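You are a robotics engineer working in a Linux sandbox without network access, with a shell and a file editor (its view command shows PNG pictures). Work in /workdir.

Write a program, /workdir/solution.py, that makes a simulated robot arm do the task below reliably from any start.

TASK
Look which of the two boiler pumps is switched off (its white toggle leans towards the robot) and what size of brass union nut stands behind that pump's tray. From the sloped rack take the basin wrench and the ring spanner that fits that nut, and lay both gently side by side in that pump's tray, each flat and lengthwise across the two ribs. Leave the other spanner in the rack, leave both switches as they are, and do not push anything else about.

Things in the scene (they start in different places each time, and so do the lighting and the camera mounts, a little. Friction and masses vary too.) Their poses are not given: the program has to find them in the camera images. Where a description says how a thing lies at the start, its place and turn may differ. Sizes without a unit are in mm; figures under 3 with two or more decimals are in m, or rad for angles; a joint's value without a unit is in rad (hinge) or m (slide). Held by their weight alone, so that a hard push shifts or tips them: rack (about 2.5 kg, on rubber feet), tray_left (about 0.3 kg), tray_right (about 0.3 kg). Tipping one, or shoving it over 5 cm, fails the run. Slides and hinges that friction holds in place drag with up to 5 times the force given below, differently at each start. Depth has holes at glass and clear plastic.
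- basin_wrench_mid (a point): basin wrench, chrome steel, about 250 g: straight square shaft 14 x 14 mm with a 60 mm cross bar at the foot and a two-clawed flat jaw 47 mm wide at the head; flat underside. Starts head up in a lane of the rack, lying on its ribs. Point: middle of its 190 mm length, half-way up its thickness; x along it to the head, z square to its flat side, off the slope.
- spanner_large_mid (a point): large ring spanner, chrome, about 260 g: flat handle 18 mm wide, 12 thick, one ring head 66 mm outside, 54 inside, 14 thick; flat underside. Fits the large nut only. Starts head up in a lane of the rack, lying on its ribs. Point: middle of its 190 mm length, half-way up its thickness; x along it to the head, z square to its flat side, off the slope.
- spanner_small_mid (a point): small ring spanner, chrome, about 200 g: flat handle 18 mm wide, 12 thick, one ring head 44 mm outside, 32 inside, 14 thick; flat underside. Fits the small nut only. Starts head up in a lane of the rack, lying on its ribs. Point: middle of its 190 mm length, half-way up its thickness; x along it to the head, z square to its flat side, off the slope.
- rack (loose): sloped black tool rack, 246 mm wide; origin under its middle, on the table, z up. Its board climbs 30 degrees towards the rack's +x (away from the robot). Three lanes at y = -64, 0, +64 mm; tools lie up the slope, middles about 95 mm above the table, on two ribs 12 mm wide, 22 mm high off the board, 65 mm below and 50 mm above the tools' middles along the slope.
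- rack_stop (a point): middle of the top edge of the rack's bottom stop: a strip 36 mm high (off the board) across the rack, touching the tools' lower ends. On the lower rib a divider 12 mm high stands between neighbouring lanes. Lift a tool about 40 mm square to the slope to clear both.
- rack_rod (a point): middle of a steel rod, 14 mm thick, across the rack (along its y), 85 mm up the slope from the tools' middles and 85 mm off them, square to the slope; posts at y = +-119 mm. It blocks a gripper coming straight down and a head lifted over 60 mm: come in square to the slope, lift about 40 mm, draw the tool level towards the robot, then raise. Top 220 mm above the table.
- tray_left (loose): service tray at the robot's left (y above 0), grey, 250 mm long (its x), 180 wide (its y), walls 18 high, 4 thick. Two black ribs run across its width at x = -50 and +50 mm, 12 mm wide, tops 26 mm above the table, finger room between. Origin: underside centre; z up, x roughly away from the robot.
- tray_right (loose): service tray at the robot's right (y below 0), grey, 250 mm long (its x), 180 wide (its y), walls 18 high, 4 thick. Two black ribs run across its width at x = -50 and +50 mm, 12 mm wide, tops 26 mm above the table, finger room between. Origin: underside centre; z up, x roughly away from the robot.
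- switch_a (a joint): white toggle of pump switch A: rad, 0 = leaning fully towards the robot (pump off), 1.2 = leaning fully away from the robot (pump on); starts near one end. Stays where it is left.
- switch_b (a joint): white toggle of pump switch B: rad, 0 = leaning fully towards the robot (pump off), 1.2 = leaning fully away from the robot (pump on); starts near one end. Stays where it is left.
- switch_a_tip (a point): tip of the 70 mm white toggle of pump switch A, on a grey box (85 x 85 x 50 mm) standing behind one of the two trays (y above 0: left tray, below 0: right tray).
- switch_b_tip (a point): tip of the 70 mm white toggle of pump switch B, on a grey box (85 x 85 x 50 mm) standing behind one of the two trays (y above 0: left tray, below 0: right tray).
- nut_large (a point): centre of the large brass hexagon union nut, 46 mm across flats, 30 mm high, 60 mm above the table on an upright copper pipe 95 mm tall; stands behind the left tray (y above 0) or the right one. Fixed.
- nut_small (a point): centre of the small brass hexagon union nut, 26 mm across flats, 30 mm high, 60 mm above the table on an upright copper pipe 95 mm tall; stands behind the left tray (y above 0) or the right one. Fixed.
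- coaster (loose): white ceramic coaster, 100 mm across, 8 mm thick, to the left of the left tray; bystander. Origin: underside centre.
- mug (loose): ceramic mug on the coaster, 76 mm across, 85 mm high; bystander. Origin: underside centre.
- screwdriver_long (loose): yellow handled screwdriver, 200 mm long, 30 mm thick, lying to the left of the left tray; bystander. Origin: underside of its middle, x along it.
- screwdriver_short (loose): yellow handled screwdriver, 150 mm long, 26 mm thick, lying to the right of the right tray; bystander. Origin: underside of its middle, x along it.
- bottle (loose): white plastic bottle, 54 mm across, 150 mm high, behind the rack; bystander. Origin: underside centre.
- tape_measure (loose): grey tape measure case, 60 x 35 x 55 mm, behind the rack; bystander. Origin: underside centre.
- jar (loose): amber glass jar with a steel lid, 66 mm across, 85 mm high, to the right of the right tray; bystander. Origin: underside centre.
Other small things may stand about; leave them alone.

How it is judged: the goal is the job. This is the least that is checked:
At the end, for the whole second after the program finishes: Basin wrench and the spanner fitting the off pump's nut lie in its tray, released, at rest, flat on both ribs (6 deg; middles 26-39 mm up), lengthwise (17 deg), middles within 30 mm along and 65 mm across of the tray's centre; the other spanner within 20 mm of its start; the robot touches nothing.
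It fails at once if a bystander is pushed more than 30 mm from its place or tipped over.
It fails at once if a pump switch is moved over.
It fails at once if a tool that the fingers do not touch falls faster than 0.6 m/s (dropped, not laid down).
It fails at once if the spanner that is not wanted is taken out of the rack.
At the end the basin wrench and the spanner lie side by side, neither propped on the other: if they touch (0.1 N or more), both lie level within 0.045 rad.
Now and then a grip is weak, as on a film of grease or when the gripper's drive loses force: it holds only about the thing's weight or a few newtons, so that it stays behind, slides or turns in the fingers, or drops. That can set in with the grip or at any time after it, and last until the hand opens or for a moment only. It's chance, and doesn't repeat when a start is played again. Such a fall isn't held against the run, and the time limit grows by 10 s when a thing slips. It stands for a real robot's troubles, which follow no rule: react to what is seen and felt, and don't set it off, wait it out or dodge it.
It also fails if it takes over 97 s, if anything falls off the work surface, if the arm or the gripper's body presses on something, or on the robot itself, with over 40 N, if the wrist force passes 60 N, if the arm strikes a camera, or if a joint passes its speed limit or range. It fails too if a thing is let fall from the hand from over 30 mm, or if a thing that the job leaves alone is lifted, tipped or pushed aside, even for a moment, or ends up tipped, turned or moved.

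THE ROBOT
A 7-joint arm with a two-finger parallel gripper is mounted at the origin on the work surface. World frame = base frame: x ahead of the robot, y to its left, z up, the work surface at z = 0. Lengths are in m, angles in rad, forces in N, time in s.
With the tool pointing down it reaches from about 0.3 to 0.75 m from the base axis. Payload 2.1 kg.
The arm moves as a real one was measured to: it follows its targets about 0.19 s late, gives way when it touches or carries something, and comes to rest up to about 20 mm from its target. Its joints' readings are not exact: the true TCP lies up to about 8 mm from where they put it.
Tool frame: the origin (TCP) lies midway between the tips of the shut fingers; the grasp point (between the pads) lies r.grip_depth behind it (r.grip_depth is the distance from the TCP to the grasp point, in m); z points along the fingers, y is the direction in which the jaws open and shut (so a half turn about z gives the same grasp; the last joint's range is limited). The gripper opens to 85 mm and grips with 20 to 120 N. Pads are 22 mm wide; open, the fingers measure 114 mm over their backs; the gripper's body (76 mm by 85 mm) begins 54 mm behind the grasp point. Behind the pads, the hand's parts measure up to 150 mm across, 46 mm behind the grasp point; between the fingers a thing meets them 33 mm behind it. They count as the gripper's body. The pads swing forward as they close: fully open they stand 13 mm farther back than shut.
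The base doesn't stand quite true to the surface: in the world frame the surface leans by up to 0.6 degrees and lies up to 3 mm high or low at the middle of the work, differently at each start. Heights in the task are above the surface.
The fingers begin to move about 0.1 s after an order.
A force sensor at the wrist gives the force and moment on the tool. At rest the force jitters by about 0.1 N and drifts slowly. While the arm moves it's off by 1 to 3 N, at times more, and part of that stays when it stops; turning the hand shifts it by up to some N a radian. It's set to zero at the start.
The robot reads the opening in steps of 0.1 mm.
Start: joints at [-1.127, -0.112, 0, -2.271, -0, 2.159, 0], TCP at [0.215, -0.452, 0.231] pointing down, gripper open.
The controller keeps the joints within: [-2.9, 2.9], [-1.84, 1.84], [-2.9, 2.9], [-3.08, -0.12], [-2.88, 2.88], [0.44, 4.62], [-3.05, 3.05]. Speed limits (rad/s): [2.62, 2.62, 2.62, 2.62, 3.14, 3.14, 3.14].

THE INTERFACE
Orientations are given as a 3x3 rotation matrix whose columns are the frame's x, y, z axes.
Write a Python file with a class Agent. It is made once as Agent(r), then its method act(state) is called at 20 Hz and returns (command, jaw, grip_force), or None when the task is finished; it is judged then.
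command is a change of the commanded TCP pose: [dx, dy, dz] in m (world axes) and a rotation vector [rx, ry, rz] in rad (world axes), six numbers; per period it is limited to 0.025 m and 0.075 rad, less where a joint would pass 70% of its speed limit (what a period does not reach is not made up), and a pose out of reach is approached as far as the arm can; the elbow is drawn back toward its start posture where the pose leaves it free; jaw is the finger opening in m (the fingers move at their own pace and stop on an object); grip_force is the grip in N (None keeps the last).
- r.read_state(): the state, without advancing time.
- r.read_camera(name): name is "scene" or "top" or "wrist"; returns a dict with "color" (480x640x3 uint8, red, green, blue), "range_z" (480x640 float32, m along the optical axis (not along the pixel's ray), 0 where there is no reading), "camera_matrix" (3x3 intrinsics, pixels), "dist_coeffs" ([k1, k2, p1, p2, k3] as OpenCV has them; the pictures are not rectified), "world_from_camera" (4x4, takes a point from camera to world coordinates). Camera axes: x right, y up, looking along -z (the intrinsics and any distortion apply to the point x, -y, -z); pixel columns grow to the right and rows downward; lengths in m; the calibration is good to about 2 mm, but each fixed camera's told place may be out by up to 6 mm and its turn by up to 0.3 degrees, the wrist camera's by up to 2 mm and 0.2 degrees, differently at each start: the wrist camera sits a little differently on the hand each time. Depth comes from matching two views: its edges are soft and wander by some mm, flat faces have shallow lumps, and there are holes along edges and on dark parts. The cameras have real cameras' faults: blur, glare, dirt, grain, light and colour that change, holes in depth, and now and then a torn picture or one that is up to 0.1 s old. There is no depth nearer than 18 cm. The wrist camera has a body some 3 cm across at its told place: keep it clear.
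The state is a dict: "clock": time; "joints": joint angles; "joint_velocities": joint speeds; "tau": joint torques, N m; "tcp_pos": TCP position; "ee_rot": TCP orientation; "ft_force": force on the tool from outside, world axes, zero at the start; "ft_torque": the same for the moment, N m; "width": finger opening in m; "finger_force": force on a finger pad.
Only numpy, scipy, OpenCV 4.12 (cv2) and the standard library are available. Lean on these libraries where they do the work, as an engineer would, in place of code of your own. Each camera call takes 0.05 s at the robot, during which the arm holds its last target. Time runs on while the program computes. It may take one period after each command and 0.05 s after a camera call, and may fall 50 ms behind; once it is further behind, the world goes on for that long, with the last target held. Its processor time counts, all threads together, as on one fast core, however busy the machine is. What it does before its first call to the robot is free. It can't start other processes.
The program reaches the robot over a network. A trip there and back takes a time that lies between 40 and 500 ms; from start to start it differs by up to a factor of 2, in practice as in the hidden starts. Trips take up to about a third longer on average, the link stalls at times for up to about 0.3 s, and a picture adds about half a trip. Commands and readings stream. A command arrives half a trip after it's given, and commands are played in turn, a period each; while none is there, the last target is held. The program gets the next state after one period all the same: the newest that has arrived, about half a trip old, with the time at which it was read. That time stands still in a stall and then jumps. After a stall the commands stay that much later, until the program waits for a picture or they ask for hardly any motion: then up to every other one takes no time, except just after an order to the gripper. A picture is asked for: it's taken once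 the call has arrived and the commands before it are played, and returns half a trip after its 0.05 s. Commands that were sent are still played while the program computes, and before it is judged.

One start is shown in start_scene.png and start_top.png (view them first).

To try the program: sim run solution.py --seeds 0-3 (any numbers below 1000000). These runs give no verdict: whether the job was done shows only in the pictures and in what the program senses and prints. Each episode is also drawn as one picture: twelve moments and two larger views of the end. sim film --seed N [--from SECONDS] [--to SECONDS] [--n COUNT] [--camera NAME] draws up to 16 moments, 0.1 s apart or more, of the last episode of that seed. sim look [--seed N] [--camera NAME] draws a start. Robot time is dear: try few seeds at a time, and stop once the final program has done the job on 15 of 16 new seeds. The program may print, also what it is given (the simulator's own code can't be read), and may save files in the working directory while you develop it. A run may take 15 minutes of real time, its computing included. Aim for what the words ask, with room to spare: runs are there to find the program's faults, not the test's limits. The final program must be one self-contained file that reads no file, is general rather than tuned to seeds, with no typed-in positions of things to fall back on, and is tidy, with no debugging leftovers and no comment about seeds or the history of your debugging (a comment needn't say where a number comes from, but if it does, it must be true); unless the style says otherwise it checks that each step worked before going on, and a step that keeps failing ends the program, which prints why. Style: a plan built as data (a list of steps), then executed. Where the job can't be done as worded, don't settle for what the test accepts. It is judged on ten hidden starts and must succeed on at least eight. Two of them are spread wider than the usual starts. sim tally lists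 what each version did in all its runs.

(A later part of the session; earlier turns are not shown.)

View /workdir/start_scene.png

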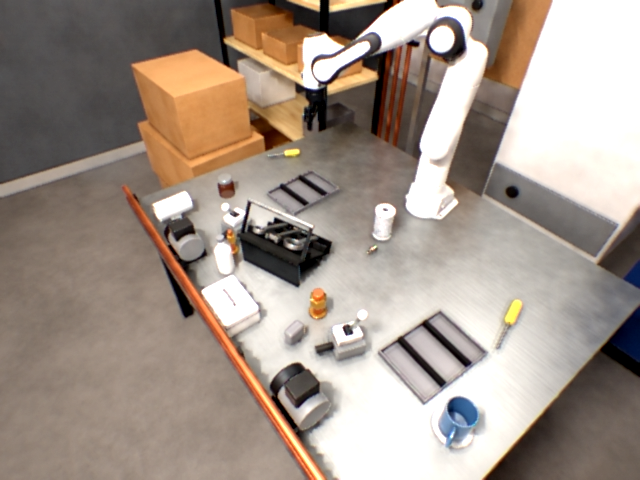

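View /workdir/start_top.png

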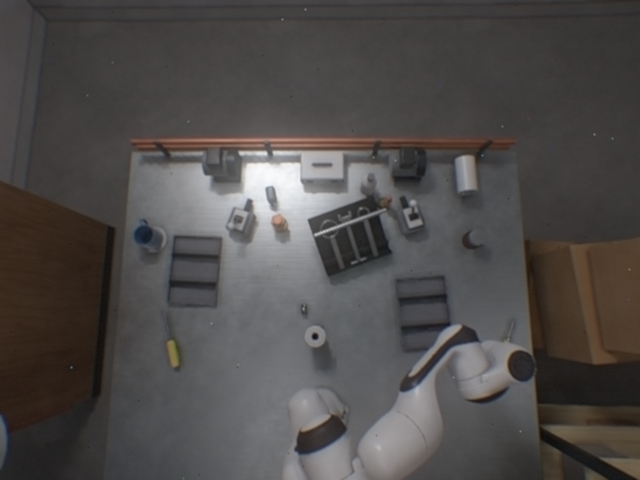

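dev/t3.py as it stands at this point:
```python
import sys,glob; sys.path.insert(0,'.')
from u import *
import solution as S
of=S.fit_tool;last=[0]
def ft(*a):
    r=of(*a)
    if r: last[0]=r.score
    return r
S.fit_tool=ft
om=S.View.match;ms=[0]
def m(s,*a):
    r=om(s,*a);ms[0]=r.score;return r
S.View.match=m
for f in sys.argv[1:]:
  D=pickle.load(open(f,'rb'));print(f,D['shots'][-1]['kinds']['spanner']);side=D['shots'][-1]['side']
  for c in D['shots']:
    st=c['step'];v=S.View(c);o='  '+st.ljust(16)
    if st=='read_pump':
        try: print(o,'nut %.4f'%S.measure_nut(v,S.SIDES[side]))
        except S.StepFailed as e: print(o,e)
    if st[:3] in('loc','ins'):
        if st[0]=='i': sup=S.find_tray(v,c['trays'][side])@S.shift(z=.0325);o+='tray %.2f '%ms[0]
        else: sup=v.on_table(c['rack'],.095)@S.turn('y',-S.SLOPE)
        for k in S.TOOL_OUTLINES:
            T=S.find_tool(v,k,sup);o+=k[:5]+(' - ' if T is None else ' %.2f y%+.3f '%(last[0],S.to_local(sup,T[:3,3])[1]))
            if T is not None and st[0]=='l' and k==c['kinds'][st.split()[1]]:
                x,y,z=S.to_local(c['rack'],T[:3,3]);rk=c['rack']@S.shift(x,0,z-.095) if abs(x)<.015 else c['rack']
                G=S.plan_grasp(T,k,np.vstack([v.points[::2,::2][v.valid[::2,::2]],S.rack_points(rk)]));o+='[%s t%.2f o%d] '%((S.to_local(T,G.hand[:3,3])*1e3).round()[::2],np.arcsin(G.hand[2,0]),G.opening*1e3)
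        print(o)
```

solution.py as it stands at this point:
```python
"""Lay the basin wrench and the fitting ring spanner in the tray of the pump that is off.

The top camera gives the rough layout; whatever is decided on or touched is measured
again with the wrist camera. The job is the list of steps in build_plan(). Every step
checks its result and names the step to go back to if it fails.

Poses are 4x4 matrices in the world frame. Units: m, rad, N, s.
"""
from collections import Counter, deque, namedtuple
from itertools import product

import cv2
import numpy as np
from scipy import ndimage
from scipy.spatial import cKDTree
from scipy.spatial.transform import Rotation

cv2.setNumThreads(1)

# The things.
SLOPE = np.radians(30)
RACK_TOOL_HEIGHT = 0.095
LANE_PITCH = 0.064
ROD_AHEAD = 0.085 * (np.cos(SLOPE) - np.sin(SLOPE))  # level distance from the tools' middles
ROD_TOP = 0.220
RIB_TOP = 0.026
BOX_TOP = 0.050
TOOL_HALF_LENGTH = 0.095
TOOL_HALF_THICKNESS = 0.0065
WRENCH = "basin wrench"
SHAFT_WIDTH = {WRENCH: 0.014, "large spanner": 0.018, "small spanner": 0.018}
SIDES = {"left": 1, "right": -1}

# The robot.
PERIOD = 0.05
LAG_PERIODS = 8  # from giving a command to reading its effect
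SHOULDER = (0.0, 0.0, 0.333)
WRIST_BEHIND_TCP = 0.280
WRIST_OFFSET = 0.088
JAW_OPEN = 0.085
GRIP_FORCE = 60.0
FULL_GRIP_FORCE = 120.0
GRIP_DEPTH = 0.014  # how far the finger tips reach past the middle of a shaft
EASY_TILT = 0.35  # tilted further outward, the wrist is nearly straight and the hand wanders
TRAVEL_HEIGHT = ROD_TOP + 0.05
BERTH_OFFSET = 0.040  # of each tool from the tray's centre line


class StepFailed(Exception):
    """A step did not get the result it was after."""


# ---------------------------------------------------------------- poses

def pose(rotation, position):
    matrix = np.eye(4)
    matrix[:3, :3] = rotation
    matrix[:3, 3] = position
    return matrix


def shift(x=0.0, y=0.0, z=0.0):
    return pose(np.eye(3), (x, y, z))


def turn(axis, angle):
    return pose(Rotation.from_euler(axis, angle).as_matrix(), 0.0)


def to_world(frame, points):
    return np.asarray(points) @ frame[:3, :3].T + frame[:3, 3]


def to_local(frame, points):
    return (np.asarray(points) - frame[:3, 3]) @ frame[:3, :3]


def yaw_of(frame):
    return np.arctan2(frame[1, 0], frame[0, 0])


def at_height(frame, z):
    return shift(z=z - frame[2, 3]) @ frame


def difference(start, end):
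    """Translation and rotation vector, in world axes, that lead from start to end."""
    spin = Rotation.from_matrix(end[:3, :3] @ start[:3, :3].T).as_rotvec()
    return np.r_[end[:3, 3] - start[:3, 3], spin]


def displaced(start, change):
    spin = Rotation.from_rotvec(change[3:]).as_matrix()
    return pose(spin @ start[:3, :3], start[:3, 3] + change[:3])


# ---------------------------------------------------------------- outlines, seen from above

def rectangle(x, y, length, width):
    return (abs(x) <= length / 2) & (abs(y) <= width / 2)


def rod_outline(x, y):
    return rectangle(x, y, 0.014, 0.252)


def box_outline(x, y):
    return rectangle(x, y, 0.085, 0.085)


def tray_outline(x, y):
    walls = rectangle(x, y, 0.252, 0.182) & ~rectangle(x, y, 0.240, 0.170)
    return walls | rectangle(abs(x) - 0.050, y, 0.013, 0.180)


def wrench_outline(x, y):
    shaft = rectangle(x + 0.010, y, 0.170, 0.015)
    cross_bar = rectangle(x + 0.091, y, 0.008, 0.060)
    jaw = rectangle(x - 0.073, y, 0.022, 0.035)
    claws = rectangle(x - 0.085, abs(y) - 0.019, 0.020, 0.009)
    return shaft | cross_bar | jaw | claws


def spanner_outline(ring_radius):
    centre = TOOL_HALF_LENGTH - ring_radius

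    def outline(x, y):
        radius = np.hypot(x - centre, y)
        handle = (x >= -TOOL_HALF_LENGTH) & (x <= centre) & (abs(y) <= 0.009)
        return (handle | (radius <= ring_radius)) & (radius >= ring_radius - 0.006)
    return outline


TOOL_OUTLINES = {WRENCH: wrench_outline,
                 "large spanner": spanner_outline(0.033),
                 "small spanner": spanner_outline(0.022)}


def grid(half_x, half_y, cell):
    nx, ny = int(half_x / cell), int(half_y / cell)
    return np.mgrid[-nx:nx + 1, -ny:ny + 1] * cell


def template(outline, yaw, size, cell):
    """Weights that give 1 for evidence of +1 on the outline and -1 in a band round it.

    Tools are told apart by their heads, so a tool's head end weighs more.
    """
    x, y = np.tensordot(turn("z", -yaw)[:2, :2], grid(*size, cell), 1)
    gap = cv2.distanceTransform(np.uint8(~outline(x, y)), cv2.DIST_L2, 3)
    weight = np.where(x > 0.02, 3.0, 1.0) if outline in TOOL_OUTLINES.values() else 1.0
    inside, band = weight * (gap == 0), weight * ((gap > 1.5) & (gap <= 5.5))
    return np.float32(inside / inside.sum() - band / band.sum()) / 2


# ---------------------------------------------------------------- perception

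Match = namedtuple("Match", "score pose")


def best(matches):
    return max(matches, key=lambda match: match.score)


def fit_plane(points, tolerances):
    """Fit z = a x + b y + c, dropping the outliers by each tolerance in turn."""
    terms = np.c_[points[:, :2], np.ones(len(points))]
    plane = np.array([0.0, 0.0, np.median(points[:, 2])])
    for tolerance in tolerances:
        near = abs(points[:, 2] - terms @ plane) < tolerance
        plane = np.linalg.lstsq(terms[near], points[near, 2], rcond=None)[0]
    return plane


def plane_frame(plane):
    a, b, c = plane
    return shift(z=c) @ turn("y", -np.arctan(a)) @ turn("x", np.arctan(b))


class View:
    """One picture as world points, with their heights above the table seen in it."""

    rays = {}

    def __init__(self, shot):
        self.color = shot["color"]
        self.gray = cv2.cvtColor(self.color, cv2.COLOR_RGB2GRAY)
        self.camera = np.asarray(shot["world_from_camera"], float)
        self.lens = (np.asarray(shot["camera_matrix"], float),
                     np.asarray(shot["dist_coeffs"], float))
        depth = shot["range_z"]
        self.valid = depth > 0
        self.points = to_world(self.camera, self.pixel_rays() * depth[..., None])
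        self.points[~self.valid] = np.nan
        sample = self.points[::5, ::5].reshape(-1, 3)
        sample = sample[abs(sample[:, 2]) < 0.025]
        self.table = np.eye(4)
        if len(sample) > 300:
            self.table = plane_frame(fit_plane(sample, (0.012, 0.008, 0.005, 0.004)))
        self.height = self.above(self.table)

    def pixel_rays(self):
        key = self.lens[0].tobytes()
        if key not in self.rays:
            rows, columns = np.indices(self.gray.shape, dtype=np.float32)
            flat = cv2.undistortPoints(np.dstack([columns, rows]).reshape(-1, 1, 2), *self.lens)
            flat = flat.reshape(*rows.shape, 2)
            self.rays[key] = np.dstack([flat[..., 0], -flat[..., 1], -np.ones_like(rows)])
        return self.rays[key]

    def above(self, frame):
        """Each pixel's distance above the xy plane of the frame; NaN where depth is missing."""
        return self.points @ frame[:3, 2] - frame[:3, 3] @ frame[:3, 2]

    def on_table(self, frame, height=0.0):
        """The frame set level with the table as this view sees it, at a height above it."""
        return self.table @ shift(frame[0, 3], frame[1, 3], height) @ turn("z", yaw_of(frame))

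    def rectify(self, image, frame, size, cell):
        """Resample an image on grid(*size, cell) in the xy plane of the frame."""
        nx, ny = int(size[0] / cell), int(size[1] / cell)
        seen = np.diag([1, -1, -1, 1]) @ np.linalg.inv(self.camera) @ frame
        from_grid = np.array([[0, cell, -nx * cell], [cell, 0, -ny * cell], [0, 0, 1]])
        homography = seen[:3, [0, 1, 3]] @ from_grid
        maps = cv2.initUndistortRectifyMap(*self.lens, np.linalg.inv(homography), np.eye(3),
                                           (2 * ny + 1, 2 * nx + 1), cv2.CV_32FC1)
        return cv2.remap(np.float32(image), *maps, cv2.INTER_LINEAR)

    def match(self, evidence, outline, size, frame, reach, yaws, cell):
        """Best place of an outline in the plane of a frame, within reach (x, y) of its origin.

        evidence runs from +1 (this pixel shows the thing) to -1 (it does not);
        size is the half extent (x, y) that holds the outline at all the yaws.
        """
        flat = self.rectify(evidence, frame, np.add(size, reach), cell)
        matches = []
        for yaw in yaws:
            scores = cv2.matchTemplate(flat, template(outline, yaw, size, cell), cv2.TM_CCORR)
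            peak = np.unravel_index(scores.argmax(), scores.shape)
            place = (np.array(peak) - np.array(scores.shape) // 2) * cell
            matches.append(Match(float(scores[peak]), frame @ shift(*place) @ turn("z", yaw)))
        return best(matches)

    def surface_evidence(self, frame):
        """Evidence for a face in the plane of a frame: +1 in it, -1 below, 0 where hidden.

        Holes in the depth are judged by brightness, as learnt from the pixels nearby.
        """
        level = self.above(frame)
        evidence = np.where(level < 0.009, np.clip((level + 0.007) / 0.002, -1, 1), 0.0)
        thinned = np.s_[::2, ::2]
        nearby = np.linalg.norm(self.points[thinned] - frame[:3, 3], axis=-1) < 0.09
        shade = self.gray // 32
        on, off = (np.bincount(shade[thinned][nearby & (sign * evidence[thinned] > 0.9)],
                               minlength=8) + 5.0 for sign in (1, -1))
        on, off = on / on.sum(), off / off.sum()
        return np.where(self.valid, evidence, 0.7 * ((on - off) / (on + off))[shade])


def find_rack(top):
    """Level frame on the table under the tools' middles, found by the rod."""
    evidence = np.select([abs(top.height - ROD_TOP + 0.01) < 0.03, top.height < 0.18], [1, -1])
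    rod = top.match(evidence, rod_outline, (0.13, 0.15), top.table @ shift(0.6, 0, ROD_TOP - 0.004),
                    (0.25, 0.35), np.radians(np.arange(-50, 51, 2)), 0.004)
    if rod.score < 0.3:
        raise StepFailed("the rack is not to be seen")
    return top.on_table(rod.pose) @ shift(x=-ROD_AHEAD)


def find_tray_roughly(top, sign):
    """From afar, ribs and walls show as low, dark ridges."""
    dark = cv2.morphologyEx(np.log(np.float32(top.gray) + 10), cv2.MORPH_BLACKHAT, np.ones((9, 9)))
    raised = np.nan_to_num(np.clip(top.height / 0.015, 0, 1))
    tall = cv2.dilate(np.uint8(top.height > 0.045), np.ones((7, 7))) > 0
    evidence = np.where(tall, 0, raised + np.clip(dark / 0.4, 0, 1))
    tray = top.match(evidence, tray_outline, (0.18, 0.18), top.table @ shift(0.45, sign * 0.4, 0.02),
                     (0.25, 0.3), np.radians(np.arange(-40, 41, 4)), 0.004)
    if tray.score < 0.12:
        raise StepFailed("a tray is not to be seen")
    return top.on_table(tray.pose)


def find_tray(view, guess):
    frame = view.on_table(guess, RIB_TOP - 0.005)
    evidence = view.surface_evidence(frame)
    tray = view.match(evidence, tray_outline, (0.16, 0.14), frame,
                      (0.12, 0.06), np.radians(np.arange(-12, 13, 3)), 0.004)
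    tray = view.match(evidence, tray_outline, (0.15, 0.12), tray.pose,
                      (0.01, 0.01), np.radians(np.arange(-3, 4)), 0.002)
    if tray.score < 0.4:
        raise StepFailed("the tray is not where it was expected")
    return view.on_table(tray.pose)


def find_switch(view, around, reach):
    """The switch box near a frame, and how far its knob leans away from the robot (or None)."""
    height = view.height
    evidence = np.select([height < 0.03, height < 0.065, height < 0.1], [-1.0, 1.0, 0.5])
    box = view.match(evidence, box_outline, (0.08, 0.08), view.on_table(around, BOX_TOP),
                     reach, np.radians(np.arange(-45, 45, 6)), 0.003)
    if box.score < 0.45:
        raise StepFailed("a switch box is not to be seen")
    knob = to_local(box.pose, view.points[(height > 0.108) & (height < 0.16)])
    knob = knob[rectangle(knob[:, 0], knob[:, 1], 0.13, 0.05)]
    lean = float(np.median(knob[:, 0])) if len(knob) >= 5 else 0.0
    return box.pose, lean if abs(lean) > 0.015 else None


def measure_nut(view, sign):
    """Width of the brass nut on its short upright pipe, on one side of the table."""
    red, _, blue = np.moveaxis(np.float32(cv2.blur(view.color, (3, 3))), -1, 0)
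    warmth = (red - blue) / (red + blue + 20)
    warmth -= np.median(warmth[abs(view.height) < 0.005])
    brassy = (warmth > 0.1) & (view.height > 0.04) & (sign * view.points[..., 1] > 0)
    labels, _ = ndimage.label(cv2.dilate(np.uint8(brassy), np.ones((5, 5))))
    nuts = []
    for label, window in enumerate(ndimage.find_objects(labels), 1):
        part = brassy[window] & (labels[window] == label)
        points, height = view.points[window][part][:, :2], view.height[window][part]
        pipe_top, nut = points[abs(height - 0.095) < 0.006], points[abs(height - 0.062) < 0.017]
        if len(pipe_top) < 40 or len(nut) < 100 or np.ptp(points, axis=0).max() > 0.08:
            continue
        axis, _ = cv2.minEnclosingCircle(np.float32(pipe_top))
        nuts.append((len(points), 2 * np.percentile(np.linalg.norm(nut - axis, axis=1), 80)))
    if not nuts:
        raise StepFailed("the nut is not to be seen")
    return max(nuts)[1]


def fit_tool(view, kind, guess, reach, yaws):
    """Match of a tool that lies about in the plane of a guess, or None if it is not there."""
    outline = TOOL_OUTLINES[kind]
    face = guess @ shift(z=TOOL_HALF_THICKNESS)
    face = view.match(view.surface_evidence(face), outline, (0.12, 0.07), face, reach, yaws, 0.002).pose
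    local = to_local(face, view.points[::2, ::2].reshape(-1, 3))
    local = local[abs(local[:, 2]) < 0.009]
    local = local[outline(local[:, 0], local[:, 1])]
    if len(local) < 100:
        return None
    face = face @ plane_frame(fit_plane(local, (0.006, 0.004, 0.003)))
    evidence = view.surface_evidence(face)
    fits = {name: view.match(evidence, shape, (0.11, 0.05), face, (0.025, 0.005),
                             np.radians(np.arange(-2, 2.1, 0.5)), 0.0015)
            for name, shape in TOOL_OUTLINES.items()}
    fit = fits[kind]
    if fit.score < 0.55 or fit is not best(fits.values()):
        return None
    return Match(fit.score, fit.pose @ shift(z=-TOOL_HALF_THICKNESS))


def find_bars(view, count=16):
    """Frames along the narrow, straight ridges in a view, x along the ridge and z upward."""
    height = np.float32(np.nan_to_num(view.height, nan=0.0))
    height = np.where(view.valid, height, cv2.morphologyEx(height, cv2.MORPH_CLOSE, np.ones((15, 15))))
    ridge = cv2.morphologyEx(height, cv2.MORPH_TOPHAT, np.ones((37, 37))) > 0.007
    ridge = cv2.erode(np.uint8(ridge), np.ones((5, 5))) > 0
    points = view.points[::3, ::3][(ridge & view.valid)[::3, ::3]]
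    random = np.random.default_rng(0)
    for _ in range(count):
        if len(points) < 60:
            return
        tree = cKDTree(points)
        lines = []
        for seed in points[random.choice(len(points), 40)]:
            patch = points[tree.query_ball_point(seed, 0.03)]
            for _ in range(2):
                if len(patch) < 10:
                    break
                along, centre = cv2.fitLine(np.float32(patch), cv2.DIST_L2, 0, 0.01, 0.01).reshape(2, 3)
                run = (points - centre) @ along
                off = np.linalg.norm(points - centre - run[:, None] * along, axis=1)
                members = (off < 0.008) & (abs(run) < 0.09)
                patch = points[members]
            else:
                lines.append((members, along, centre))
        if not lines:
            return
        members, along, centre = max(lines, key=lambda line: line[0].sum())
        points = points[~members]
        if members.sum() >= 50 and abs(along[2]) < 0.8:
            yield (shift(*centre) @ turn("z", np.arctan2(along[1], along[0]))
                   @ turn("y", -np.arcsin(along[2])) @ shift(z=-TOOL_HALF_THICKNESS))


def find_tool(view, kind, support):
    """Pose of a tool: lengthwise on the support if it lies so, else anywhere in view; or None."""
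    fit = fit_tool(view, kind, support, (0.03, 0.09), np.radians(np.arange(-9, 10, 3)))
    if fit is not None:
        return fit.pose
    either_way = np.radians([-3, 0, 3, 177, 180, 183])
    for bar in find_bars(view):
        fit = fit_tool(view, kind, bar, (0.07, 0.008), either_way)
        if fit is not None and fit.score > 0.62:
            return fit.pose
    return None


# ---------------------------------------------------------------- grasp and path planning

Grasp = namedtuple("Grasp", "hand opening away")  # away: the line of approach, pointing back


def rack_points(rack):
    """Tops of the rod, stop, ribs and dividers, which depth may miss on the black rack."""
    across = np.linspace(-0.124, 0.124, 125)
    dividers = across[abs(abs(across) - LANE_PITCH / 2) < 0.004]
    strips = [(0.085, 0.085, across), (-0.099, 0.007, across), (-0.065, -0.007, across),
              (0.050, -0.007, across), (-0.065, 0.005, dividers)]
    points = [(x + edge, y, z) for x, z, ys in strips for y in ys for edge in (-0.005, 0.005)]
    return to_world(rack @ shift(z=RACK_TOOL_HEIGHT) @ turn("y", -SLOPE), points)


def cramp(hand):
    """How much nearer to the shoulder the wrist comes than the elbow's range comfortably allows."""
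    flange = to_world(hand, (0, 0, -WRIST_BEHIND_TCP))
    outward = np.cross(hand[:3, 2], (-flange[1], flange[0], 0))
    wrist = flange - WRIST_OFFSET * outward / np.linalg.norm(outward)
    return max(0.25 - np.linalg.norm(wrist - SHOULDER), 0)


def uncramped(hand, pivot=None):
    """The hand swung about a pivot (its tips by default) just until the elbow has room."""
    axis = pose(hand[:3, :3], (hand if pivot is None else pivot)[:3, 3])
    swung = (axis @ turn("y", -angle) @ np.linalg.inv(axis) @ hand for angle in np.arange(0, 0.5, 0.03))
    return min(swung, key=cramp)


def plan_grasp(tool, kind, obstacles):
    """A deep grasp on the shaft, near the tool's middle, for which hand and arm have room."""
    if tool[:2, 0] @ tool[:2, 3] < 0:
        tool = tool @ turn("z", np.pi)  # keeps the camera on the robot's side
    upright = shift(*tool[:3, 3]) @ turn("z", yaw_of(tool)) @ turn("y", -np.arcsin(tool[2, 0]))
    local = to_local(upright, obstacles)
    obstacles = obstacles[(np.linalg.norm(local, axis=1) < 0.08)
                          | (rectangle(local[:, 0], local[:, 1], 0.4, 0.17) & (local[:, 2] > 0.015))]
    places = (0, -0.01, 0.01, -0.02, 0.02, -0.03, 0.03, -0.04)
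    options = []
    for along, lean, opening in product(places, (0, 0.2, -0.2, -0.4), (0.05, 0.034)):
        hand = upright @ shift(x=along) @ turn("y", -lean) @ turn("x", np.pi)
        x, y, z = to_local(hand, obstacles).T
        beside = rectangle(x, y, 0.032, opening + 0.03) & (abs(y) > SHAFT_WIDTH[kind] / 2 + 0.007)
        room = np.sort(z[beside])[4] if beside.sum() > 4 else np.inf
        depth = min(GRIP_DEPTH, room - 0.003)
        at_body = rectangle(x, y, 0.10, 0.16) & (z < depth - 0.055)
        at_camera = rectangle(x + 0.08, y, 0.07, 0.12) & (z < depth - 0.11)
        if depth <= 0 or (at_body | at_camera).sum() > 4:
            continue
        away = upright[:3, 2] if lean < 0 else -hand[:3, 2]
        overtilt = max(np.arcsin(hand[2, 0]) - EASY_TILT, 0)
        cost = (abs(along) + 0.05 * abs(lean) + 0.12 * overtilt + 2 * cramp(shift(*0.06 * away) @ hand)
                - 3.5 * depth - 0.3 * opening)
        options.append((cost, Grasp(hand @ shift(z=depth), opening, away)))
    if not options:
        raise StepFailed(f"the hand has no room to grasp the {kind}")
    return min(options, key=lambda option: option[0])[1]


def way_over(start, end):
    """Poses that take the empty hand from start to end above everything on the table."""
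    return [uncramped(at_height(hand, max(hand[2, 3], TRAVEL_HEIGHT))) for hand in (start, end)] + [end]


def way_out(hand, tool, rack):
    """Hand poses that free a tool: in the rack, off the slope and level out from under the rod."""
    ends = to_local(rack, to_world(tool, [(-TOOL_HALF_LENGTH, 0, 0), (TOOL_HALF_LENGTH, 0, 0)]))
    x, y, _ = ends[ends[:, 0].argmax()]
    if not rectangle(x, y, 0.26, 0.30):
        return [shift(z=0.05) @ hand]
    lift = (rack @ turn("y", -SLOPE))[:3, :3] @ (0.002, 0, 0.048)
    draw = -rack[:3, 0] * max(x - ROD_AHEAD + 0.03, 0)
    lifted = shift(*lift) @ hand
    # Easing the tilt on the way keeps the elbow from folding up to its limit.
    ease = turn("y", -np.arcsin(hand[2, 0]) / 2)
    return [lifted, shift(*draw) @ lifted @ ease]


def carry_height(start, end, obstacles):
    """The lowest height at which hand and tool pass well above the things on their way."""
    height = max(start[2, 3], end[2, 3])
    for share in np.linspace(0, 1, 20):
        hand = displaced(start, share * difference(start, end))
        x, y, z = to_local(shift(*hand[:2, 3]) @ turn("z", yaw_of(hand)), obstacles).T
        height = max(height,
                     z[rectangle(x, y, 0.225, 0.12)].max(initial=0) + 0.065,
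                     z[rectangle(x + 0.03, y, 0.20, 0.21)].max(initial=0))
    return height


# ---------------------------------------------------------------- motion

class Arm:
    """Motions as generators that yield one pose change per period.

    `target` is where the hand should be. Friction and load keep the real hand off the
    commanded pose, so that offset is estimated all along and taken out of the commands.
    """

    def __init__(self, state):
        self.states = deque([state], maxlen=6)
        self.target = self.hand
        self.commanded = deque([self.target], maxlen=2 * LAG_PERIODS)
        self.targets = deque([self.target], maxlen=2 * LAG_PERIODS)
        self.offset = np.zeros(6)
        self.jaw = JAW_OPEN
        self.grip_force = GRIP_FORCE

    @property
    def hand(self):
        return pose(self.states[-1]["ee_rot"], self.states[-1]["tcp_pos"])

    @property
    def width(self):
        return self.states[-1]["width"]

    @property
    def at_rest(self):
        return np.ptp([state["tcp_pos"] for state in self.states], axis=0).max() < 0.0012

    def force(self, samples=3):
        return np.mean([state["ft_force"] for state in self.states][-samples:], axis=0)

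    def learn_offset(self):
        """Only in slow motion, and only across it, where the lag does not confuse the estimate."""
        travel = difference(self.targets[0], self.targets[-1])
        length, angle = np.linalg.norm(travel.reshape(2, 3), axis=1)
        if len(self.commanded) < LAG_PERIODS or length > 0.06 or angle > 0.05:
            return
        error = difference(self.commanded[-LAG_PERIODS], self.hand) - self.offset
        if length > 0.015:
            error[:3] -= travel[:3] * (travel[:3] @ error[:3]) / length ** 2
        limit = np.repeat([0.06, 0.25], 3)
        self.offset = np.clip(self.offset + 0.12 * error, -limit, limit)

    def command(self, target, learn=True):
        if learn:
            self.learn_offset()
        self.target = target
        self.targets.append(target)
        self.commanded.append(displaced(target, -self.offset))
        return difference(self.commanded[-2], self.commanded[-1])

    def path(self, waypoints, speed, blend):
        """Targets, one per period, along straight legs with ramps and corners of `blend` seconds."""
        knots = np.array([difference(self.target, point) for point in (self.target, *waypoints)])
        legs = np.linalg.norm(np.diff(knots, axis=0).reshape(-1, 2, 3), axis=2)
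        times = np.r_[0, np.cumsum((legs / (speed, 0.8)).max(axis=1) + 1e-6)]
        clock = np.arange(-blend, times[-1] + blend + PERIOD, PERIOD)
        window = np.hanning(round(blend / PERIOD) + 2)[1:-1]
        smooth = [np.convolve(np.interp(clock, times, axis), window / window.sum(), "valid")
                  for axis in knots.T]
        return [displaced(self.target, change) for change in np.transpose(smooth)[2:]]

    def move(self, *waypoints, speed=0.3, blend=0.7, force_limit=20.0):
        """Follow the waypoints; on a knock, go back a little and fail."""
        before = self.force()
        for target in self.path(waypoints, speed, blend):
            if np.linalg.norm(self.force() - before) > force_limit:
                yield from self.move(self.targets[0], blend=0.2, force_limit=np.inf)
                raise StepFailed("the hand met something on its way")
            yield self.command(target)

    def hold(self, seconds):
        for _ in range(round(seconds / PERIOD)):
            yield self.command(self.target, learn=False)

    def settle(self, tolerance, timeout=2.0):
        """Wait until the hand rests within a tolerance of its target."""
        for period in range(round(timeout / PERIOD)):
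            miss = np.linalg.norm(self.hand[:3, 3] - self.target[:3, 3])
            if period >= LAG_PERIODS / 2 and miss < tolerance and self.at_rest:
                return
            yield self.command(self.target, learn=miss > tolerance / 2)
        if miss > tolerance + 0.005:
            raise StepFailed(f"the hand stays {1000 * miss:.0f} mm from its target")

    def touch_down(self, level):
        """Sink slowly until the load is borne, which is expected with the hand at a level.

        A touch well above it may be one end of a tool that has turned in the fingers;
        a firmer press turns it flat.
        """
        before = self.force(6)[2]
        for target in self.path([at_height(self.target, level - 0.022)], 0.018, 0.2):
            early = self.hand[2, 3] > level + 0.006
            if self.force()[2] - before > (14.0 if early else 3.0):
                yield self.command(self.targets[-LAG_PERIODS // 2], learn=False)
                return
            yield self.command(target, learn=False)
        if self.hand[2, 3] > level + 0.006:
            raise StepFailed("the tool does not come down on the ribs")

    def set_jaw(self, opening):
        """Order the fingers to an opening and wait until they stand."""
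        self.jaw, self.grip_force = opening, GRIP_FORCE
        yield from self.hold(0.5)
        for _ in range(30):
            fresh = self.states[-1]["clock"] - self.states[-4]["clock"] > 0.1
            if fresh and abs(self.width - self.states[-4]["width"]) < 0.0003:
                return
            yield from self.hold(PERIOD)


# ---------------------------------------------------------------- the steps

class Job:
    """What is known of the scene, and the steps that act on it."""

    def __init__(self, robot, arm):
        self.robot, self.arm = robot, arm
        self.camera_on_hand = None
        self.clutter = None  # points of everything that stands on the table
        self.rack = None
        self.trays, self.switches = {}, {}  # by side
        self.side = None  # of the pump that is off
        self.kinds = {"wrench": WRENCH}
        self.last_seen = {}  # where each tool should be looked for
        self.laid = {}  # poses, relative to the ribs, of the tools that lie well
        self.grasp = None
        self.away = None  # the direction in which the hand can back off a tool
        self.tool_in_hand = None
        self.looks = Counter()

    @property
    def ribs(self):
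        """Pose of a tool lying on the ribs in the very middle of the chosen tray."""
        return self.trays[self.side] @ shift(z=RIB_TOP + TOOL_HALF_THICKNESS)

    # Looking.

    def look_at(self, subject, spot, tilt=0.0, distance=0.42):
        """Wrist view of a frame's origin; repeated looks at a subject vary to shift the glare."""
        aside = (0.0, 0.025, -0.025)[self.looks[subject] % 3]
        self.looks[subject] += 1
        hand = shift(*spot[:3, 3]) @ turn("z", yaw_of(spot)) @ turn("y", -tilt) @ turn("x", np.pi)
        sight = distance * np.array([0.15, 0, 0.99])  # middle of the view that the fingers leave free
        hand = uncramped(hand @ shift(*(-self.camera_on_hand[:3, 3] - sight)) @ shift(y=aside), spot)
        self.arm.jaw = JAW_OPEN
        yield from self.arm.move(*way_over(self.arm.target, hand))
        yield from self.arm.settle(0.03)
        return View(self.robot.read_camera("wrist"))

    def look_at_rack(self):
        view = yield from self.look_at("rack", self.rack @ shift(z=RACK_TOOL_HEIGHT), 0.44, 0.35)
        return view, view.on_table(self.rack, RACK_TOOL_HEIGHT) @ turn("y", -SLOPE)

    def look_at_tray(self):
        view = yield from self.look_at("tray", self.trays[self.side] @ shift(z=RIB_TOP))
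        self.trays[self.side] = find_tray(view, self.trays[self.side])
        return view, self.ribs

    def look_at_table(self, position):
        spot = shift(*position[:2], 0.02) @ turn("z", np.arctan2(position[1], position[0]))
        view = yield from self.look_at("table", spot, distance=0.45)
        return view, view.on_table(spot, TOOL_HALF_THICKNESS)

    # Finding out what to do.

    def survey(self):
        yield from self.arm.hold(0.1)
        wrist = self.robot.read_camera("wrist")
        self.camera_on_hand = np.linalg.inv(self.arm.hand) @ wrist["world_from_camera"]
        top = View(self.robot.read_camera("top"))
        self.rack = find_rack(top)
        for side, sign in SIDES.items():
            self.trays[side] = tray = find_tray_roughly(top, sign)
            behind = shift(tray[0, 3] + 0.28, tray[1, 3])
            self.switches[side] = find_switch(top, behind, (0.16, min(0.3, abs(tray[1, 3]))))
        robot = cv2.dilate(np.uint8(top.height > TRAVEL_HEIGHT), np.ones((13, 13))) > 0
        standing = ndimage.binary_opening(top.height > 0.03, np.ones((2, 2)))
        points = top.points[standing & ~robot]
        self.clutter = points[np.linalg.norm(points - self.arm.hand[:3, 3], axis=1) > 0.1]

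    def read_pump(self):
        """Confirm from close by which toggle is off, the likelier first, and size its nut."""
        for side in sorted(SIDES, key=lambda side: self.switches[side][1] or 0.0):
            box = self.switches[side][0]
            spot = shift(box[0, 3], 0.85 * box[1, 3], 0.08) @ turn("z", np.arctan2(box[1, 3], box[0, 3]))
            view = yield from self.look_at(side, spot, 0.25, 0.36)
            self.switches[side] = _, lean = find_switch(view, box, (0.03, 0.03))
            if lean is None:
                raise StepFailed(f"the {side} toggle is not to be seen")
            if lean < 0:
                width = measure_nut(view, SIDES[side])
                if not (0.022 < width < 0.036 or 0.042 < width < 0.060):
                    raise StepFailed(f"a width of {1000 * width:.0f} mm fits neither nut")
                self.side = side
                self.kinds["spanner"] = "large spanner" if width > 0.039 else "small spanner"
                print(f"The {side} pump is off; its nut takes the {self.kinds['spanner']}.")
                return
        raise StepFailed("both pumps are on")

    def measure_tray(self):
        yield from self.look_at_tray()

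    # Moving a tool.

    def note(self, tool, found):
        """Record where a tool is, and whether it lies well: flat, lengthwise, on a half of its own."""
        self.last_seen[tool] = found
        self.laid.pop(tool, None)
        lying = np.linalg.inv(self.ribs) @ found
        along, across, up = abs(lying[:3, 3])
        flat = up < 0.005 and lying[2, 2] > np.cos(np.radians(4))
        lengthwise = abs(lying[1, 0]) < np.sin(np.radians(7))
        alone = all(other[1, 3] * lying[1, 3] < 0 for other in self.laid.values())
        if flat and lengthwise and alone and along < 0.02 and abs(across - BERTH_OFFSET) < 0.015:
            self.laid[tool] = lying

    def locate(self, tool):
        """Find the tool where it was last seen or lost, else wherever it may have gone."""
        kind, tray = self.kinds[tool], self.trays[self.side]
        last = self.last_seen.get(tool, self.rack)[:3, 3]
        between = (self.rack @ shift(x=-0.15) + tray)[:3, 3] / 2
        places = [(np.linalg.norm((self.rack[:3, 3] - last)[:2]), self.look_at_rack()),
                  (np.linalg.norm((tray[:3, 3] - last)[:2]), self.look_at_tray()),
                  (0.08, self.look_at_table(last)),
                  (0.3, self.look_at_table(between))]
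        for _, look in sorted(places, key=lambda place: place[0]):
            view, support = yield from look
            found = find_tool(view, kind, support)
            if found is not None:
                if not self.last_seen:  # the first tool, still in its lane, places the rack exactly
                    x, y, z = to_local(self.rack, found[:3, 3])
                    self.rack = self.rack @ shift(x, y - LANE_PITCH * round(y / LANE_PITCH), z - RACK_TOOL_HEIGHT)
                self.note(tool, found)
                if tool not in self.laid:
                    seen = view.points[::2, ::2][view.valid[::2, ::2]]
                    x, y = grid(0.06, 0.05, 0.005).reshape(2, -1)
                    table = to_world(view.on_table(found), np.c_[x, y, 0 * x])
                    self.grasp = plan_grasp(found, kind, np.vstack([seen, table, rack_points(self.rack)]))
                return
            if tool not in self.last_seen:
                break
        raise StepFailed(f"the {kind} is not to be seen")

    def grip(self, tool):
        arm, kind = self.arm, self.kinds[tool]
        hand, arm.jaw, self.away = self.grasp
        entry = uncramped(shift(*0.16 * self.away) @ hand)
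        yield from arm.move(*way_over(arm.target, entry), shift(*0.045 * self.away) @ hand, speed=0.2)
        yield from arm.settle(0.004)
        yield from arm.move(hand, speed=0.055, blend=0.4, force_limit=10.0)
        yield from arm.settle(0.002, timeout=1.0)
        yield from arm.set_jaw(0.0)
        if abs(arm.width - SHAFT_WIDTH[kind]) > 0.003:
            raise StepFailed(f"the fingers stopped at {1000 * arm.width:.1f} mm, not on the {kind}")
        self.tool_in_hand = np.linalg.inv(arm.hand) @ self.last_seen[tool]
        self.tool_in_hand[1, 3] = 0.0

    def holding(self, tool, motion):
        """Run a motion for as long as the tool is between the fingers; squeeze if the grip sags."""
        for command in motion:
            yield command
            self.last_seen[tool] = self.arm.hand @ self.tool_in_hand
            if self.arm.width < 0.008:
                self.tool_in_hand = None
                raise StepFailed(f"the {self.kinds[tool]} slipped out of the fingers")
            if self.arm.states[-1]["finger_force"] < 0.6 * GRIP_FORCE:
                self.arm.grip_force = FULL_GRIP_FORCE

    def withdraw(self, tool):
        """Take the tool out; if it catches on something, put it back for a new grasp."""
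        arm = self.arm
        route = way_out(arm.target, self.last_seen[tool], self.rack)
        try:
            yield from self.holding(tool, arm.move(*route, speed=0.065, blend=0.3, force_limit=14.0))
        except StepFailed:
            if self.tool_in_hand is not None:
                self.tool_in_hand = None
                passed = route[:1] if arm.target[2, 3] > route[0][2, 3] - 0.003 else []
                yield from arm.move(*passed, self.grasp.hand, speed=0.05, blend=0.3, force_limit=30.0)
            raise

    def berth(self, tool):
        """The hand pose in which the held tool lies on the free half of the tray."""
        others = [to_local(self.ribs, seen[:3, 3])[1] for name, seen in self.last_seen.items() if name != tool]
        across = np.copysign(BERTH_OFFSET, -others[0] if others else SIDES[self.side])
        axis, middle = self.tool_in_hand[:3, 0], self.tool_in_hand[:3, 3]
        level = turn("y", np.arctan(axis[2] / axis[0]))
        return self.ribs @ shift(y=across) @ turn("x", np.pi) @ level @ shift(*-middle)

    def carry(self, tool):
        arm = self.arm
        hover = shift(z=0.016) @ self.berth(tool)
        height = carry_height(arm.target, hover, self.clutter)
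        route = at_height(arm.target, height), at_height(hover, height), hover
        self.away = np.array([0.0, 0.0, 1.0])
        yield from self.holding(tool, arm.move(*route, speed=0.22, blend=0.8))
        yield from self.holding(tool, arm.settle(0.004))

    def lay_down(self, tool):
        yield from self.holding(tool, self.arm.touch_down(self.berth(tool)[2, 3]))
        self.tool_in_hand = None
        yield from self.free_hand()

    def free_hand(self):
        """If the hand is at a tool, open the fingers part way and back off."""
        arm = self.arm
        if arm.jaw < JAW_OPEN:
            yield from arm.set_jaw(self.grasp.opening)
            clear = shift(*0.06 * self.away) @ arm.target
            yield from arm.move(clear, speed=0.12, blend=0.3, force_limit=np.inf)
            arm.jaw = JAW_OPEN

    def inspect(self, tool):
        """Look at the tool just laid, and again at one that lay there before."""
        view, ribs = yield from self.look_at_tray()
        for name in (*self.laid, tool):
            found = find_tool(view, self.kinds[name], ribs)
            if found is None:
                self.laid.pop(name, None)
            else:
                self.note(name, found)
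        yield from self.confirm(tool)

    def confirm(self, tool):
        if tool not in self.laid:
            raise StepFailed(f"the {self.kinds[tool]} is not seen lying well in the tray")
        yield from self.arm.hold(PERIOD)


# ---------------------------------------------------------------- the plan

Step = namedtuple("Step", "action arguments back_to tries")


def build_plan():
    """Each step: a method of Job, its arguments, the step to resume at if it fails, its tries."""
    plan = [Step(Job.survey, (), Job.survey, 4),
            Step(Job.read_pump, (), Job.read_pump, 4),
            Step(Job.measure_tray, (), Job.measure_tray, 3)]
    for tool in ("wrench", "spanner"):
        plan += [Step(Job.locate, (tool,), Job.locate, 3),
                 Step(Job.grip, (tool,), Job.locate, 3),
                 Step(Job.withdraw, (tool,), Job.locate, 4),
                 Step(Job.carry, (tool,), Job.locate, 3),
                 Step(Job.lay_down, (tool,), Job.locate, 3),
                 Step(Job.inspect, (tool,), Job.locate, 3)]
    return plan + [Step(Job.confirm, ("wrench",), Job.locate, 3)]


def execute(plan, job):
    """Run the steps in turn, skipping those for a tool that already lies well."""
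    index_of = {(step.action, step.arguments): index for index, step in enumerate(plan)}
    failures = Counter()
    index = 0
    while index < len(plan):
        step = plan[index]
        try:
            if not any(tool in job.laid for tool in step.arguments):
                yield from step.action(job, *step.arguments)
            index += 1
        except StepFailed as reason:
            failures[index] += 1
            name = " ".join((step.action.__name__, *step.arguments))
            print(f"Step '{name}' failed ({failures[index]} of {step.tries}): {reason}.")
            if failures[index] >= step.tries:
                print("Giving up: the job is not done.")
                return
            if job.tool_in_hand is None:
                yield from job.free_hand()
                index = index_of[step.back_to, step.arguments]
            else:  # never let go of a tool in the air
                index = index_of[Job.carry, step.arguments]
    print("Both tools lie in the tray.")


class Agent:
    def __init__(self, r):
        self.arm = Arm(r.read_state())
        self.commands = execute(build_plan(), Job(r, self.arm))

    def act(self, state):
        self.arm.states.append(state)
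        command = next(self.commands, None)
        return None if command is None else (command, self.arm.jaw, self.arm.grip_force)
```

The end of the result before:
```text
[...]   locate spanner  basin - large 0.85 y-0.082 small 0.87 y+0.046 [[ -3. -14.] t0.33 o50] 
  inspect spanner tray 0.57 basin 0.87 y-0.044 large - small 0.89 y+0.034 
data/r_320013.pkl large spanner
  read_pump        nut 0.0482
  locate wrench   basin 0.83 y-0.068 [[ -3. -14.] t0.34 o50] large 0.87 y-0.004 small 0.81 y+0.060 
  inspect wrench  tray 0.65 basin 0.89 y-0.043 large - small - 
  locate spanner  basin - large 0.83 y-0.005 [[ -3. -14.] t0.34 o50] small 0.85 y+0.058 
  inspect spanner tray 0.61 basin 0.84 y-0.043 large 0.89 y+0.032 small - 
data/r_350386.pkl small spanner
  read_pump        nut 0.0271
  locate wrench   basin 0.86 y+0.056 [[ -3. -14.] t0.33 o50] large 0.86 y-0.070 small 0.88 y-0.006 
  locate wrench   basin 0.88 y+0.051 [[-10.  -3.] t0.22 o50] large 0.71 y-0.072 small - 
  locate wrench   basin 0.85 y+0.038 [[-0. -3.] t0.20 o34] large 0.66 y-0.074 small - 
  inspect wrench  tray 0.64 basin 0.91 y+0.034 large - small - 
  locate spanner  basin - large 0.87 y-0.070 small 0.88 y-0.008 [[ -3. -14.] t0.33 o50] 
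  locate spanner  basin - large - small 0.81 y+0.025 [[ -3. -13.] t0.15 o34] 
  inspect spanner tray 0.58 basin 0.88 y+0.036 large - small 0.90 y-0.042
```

```bash
cd /workdir; python3 - <<'E'
s=open('solution.py').read()
def rep(a,b):
    global s
    assert s.count(a)==1,a
    s=s.replace(a,b)
rep('''    fit = fits[kind]
    if fit.score < 0.55 or fit is not best(fits.values()):
        return None
    return Match(fit.score, fit.pose @ shift(z=-TOOL_HALF_THICKNESS))''','''    fit = fits.pop(kind)
    if fit.score < max(0.6, best(fits.values()).score + 0.09):
        return None
    return fit.pose @ shift(z=-TOOL_HALF_THICKNESS)''')
rep('"""Match of a tool that lies about in the plane of a guess, or None if it is not there."""','"""Pose of a tool lying near a guess; None unless it fits clearly better than other tools."""')
a=s.index("    fit = fit_tool(view, kind, support");b=s.index("# ---------------------------------------------------------------- grasp and")
s=s[:a]+'''    found = fit_tool(view, kind, support, (0.03, 0.10), np.radians(np.arange(-9, 10, 3)))
    if found is None:
        either_way = np.radians([-3, 0, 3, 177, 180, 183])
        for bar in find_bars(view):
            found = fit_tool(view, kind, bar, (0.07, 0.008), either_way)
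            if found is not None:
                break
    return found


'''+s[b:]
open('solution.py','w').write(s)
t=open('dev/t3.py').read()
t=t.replace("if r: last[0]=r.score","if r is not None: q=sorted(ms[-3:]);last[:]=[q[2],q[2]-q[1]]").replace("ms[0]=r.score","ms[0]=r.score;ms.append(r.score)").replace("' %.2f y%+.3f '%(last[0],","' %.2f/%.2f y%+.3f '%(*last,")
open('dev/t3.py','w').write(t)
E
OMP_NUM_THREADS=1 python3 dev/t3.py data/r_291845.pkl data/r_320013.pkl data/r_350386.pkl
cat > dev/x3.py <<'E'
_B=Agent
class Agent(_B):
    n=Counter()
    def act(s,st):
        o=super().act(st)
        if o is None: return o
        k=D['step']
        if k in DROP and (s.n[k] or np.linalg.norm(st['tcp_pos'][:2]-J[0].ribs[:2,3])<DROP[k]):
            s.n[k]+=1
            if s.n[k]<6: return o[0],0.03,o[2]
        return o
DROP={'carry wrench':.28,'carry spanner':.16}
E
cat > dev/x4.py <<'E'
once=set()
def after(job,n,*a):
    if n=='withdraw' and a not in once:
        once.add(a);job.tool_in_hand=job.tool_in_hand@turn('y',.4 if a[0]=='wrench' else -.3)
    yield from ()
E
cat solution.py dev/tail.py dev/x3.py > dbg.py; sim run dbg.py --seeds 8,21;cat solution.py dev/tail.py dev/x4.py > dbg.py; sim run dbg.py --seeds 30
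```

```text
data/r_291845.pkl large spanner
  read_pump        nut 0.0489
  locate wrench   basin 0.79/0.25 y-0.006 [[ -3. -14.] t0.35 o50] large 0.80/0.25 y-0.068 small 0.86/0.22 y+0.057 
  locate wrench   basin 0.82/0.28 y-0.017 [[-20.  -4.] t0.24 o50] large 0.71/0.15 y-0.074 small - 
  locate wrench   basin 0.73/0.22 y-0.010 [[30. -7.] t0.24 o50] large 0.82/0.31 y-0.062 small 0.85/0.19 y+0.066 
  locate wrench   basin 0.74/0.21 y-0.011 [[30. -7.] t0.24 o34] large 0.84/0.30 y-0.060 small 0.87/0.22 y+0.066 
  inspect wrench  tray 0.61 basin 0.91/0.29 y+0.031 large - small 0.65/0.13 y-0.231 
  locate spanner  basin - large 0.83/0.32 y-0.061 [[ -3. -14.] t0.35 o50] small 0.87/0.21 y+0.066 
  locate spanner  basin 0.88/0.25 y+0.289 large 0.82/0.28 y+0.088 [[ -0. -14.] t0.36 o50] small 0.67/0.09 y+0.064 
  inspect spanner tray 0.57 basin 0.88/0.29 y+0.030 large 0.88/0.33 y-0.048 small - 
data/r_320013.pkl large spanner
  read_pump        nut 0.0482
  locate wrench   basin 0.83/0.22 y-0.068 [[ -3. -14.] t0.34 o50] large 0.87/0.29 y-0.004 small 0.81/0.17 y+0.060 
  inspect wrench  tray 0.65 basin 0.89/0.30 y-0.043 large - small - 
  locate spanner  basin - large 0.83/0.29 y-0.005 [[ -3. -14.] t0.34 o50] small 0.85/0.20 y+0.058 
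  inspect spanner tray 0.61 basin 0.84/0.27 y-0.043 large 0.89/0.31 y+0.032 small - 
data/r_350386.pkl small spanner
  read_pump        nut 0.0271
  locate wrench   basin 0.86/0.27 y+0.056 [[ -3. -14.] t0.33 o50] large 0.86/0.27 y-0.070 small 0.88/0.23 y-0.006 
  locate wrench   basin 0.88/0.29 y+0.051 [[-10.  -3.] t0.22 o50] large 0.71/0.15 y-0.072 small - 
  locate wrench   basin 0.85/0.29 y+0.038 [[-0. -3.] t0.20 o34] large 0.66/0.09 y-0.073 small - 
  inspect wrench  tray 0.64 basin 0.91/0.29 y+0.034 large - small - 
  locate spanner  basin - large 0.87/0.29 y-0.070 small 0.88/0.24 y-0.008 [[ -3. -14.] t0.33 o50] 
  locate spanner  basin - large - small 0.81/0.24 y+0.025 [[ -3. -13.] t0.15 o34] 
  inspect spanner tray 0.58 basin 0.88/0.28 y+0.036 large - small 0.90/0.25 y-0.042 
seed 8: ran (70.98 s, 0.82 s of it while the program computed)
  peaks (forces smoothed over 0.04 s; joint_speed as a share of its limit): {'wrist_N': 8.68, 'joint_speed': 0.3}
  printed:
    0.0 survey
    0.0 read_pump
    The right pump is off; its nut takes the small spanner.
    3.7 measure_tray
    6.1 locate wrench
    8.2 grip wrench
    14.3 withdraw wrench
    16.6 carry wrench
    Step 'carry wrench' failed (1 of 3): the basin wrench slipped out of the fingers.
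    20.0 locate wrench
    21.6 grip wrench
    28.7 withdraw wrench
    29.8 carry wrench
    34.3 lay_down wrench
    37.6 inspect wrench
    39.6 confirm wrench
    39.8 locate spanner
    41.9 grip spanner
    47.8 withdraw spanner
    50.1 carry spanner
    Step 'carry spanner' failed (1 of 3): the small spanner slipped out of the fingers.
    53.4 locate spanner
    55.2 grip spanner
    61.0 withdraw spanner
    62.1 carry spanner
    64.1 lay_down spanner
    67.0 inspect spanner
    69.2 confirm spanner
    Both tools lie in the tray.
    data/r_339581.pkl j4min -2.88 j6max 3.00 |j7| 0.62
seed 21: ran (79.92 s, 0.78 s of it while the program computed)
  peaks (forces smoothed over 0.04 s; joint_speed as a share of its limit): {'wrist_N': 6.62, 'joint_speed': 0.37}
  printed:
    0.0 survey
    0.0 read_pump
    The left pump is off; its nut takes the large spanner.
    5.3 measure_tray
    8.0 locate wrench
    10.8 grip wrench
    17.3 withdraw wrench
    19.6 carry wrench
    Step 'carry wrench' failed (1 of 3): the basin wrench slipped out of the fingers.
    24.0 locate wrench
    26.4 grip wrench
    33.8 withdraw wrench
    34.8 carry wrench
    38.0 lay_down wrench
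    41.3 inspect wrench
    43.6 confirm wrench
    44.1 locate spanner
    46.9 grip spanner
    53.8 withdraw spanner
    56.0 carry spanner
    Step 'carry spanner' failed (1 of 3): the large spanner slipped out of the fingers.
    60.5 locate spanner
    62.7 grip spanner
    68.4 withdraw spanner
    69.5 carry spanner
    72.4 lay_down spanner
    75.7 inspect spanner
    77.9 confirm spanner
    Both tools lie in the tray.
    data/r_347820.pkl j4min -2.44 j6max 2.86 |j7| 0.99
seed 8 drawn, picture: /workdir/pics/film_44_8.png
seed 21 drawn, picture: /workdir/pics/film_44_21.png
2 run
seed 30: ran (51.81 s, 0.49 s of it while the program computed)
  peaks (forces smoothed over 0.04 s; joint_speed as a share of its limit): {'wrist_N': 16.71, 'joint_speed': 0.35}
  printed:
    0.0 survey
    0.0 read_pump
    The right pump is off; its nut takes the small spanner.
    3.5 measure_tray
    5.9 locate wrench
    8.3 grip wrench
    14.5 withdraw wrench
    16.8 carry wrench
    23.2 lay_down wrench
    27.1 inspect wrench
    29.5 confirm wrench
    30.1 locate spanner
    32.2 grip spanner
    37.8 withdraw spanner
    40.1 carry spanner
    44.3 lay_down spanner
    47.6 inspect spanner
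    49.9 confirm spanner
    Both tools lie in the tray.
    data/r_304755.pkl j4min -2.80 j6max 3.08 |j7| 1.43
seed 30 drawn, picture: /workdir/pics/film_45_30.png
1 run
```

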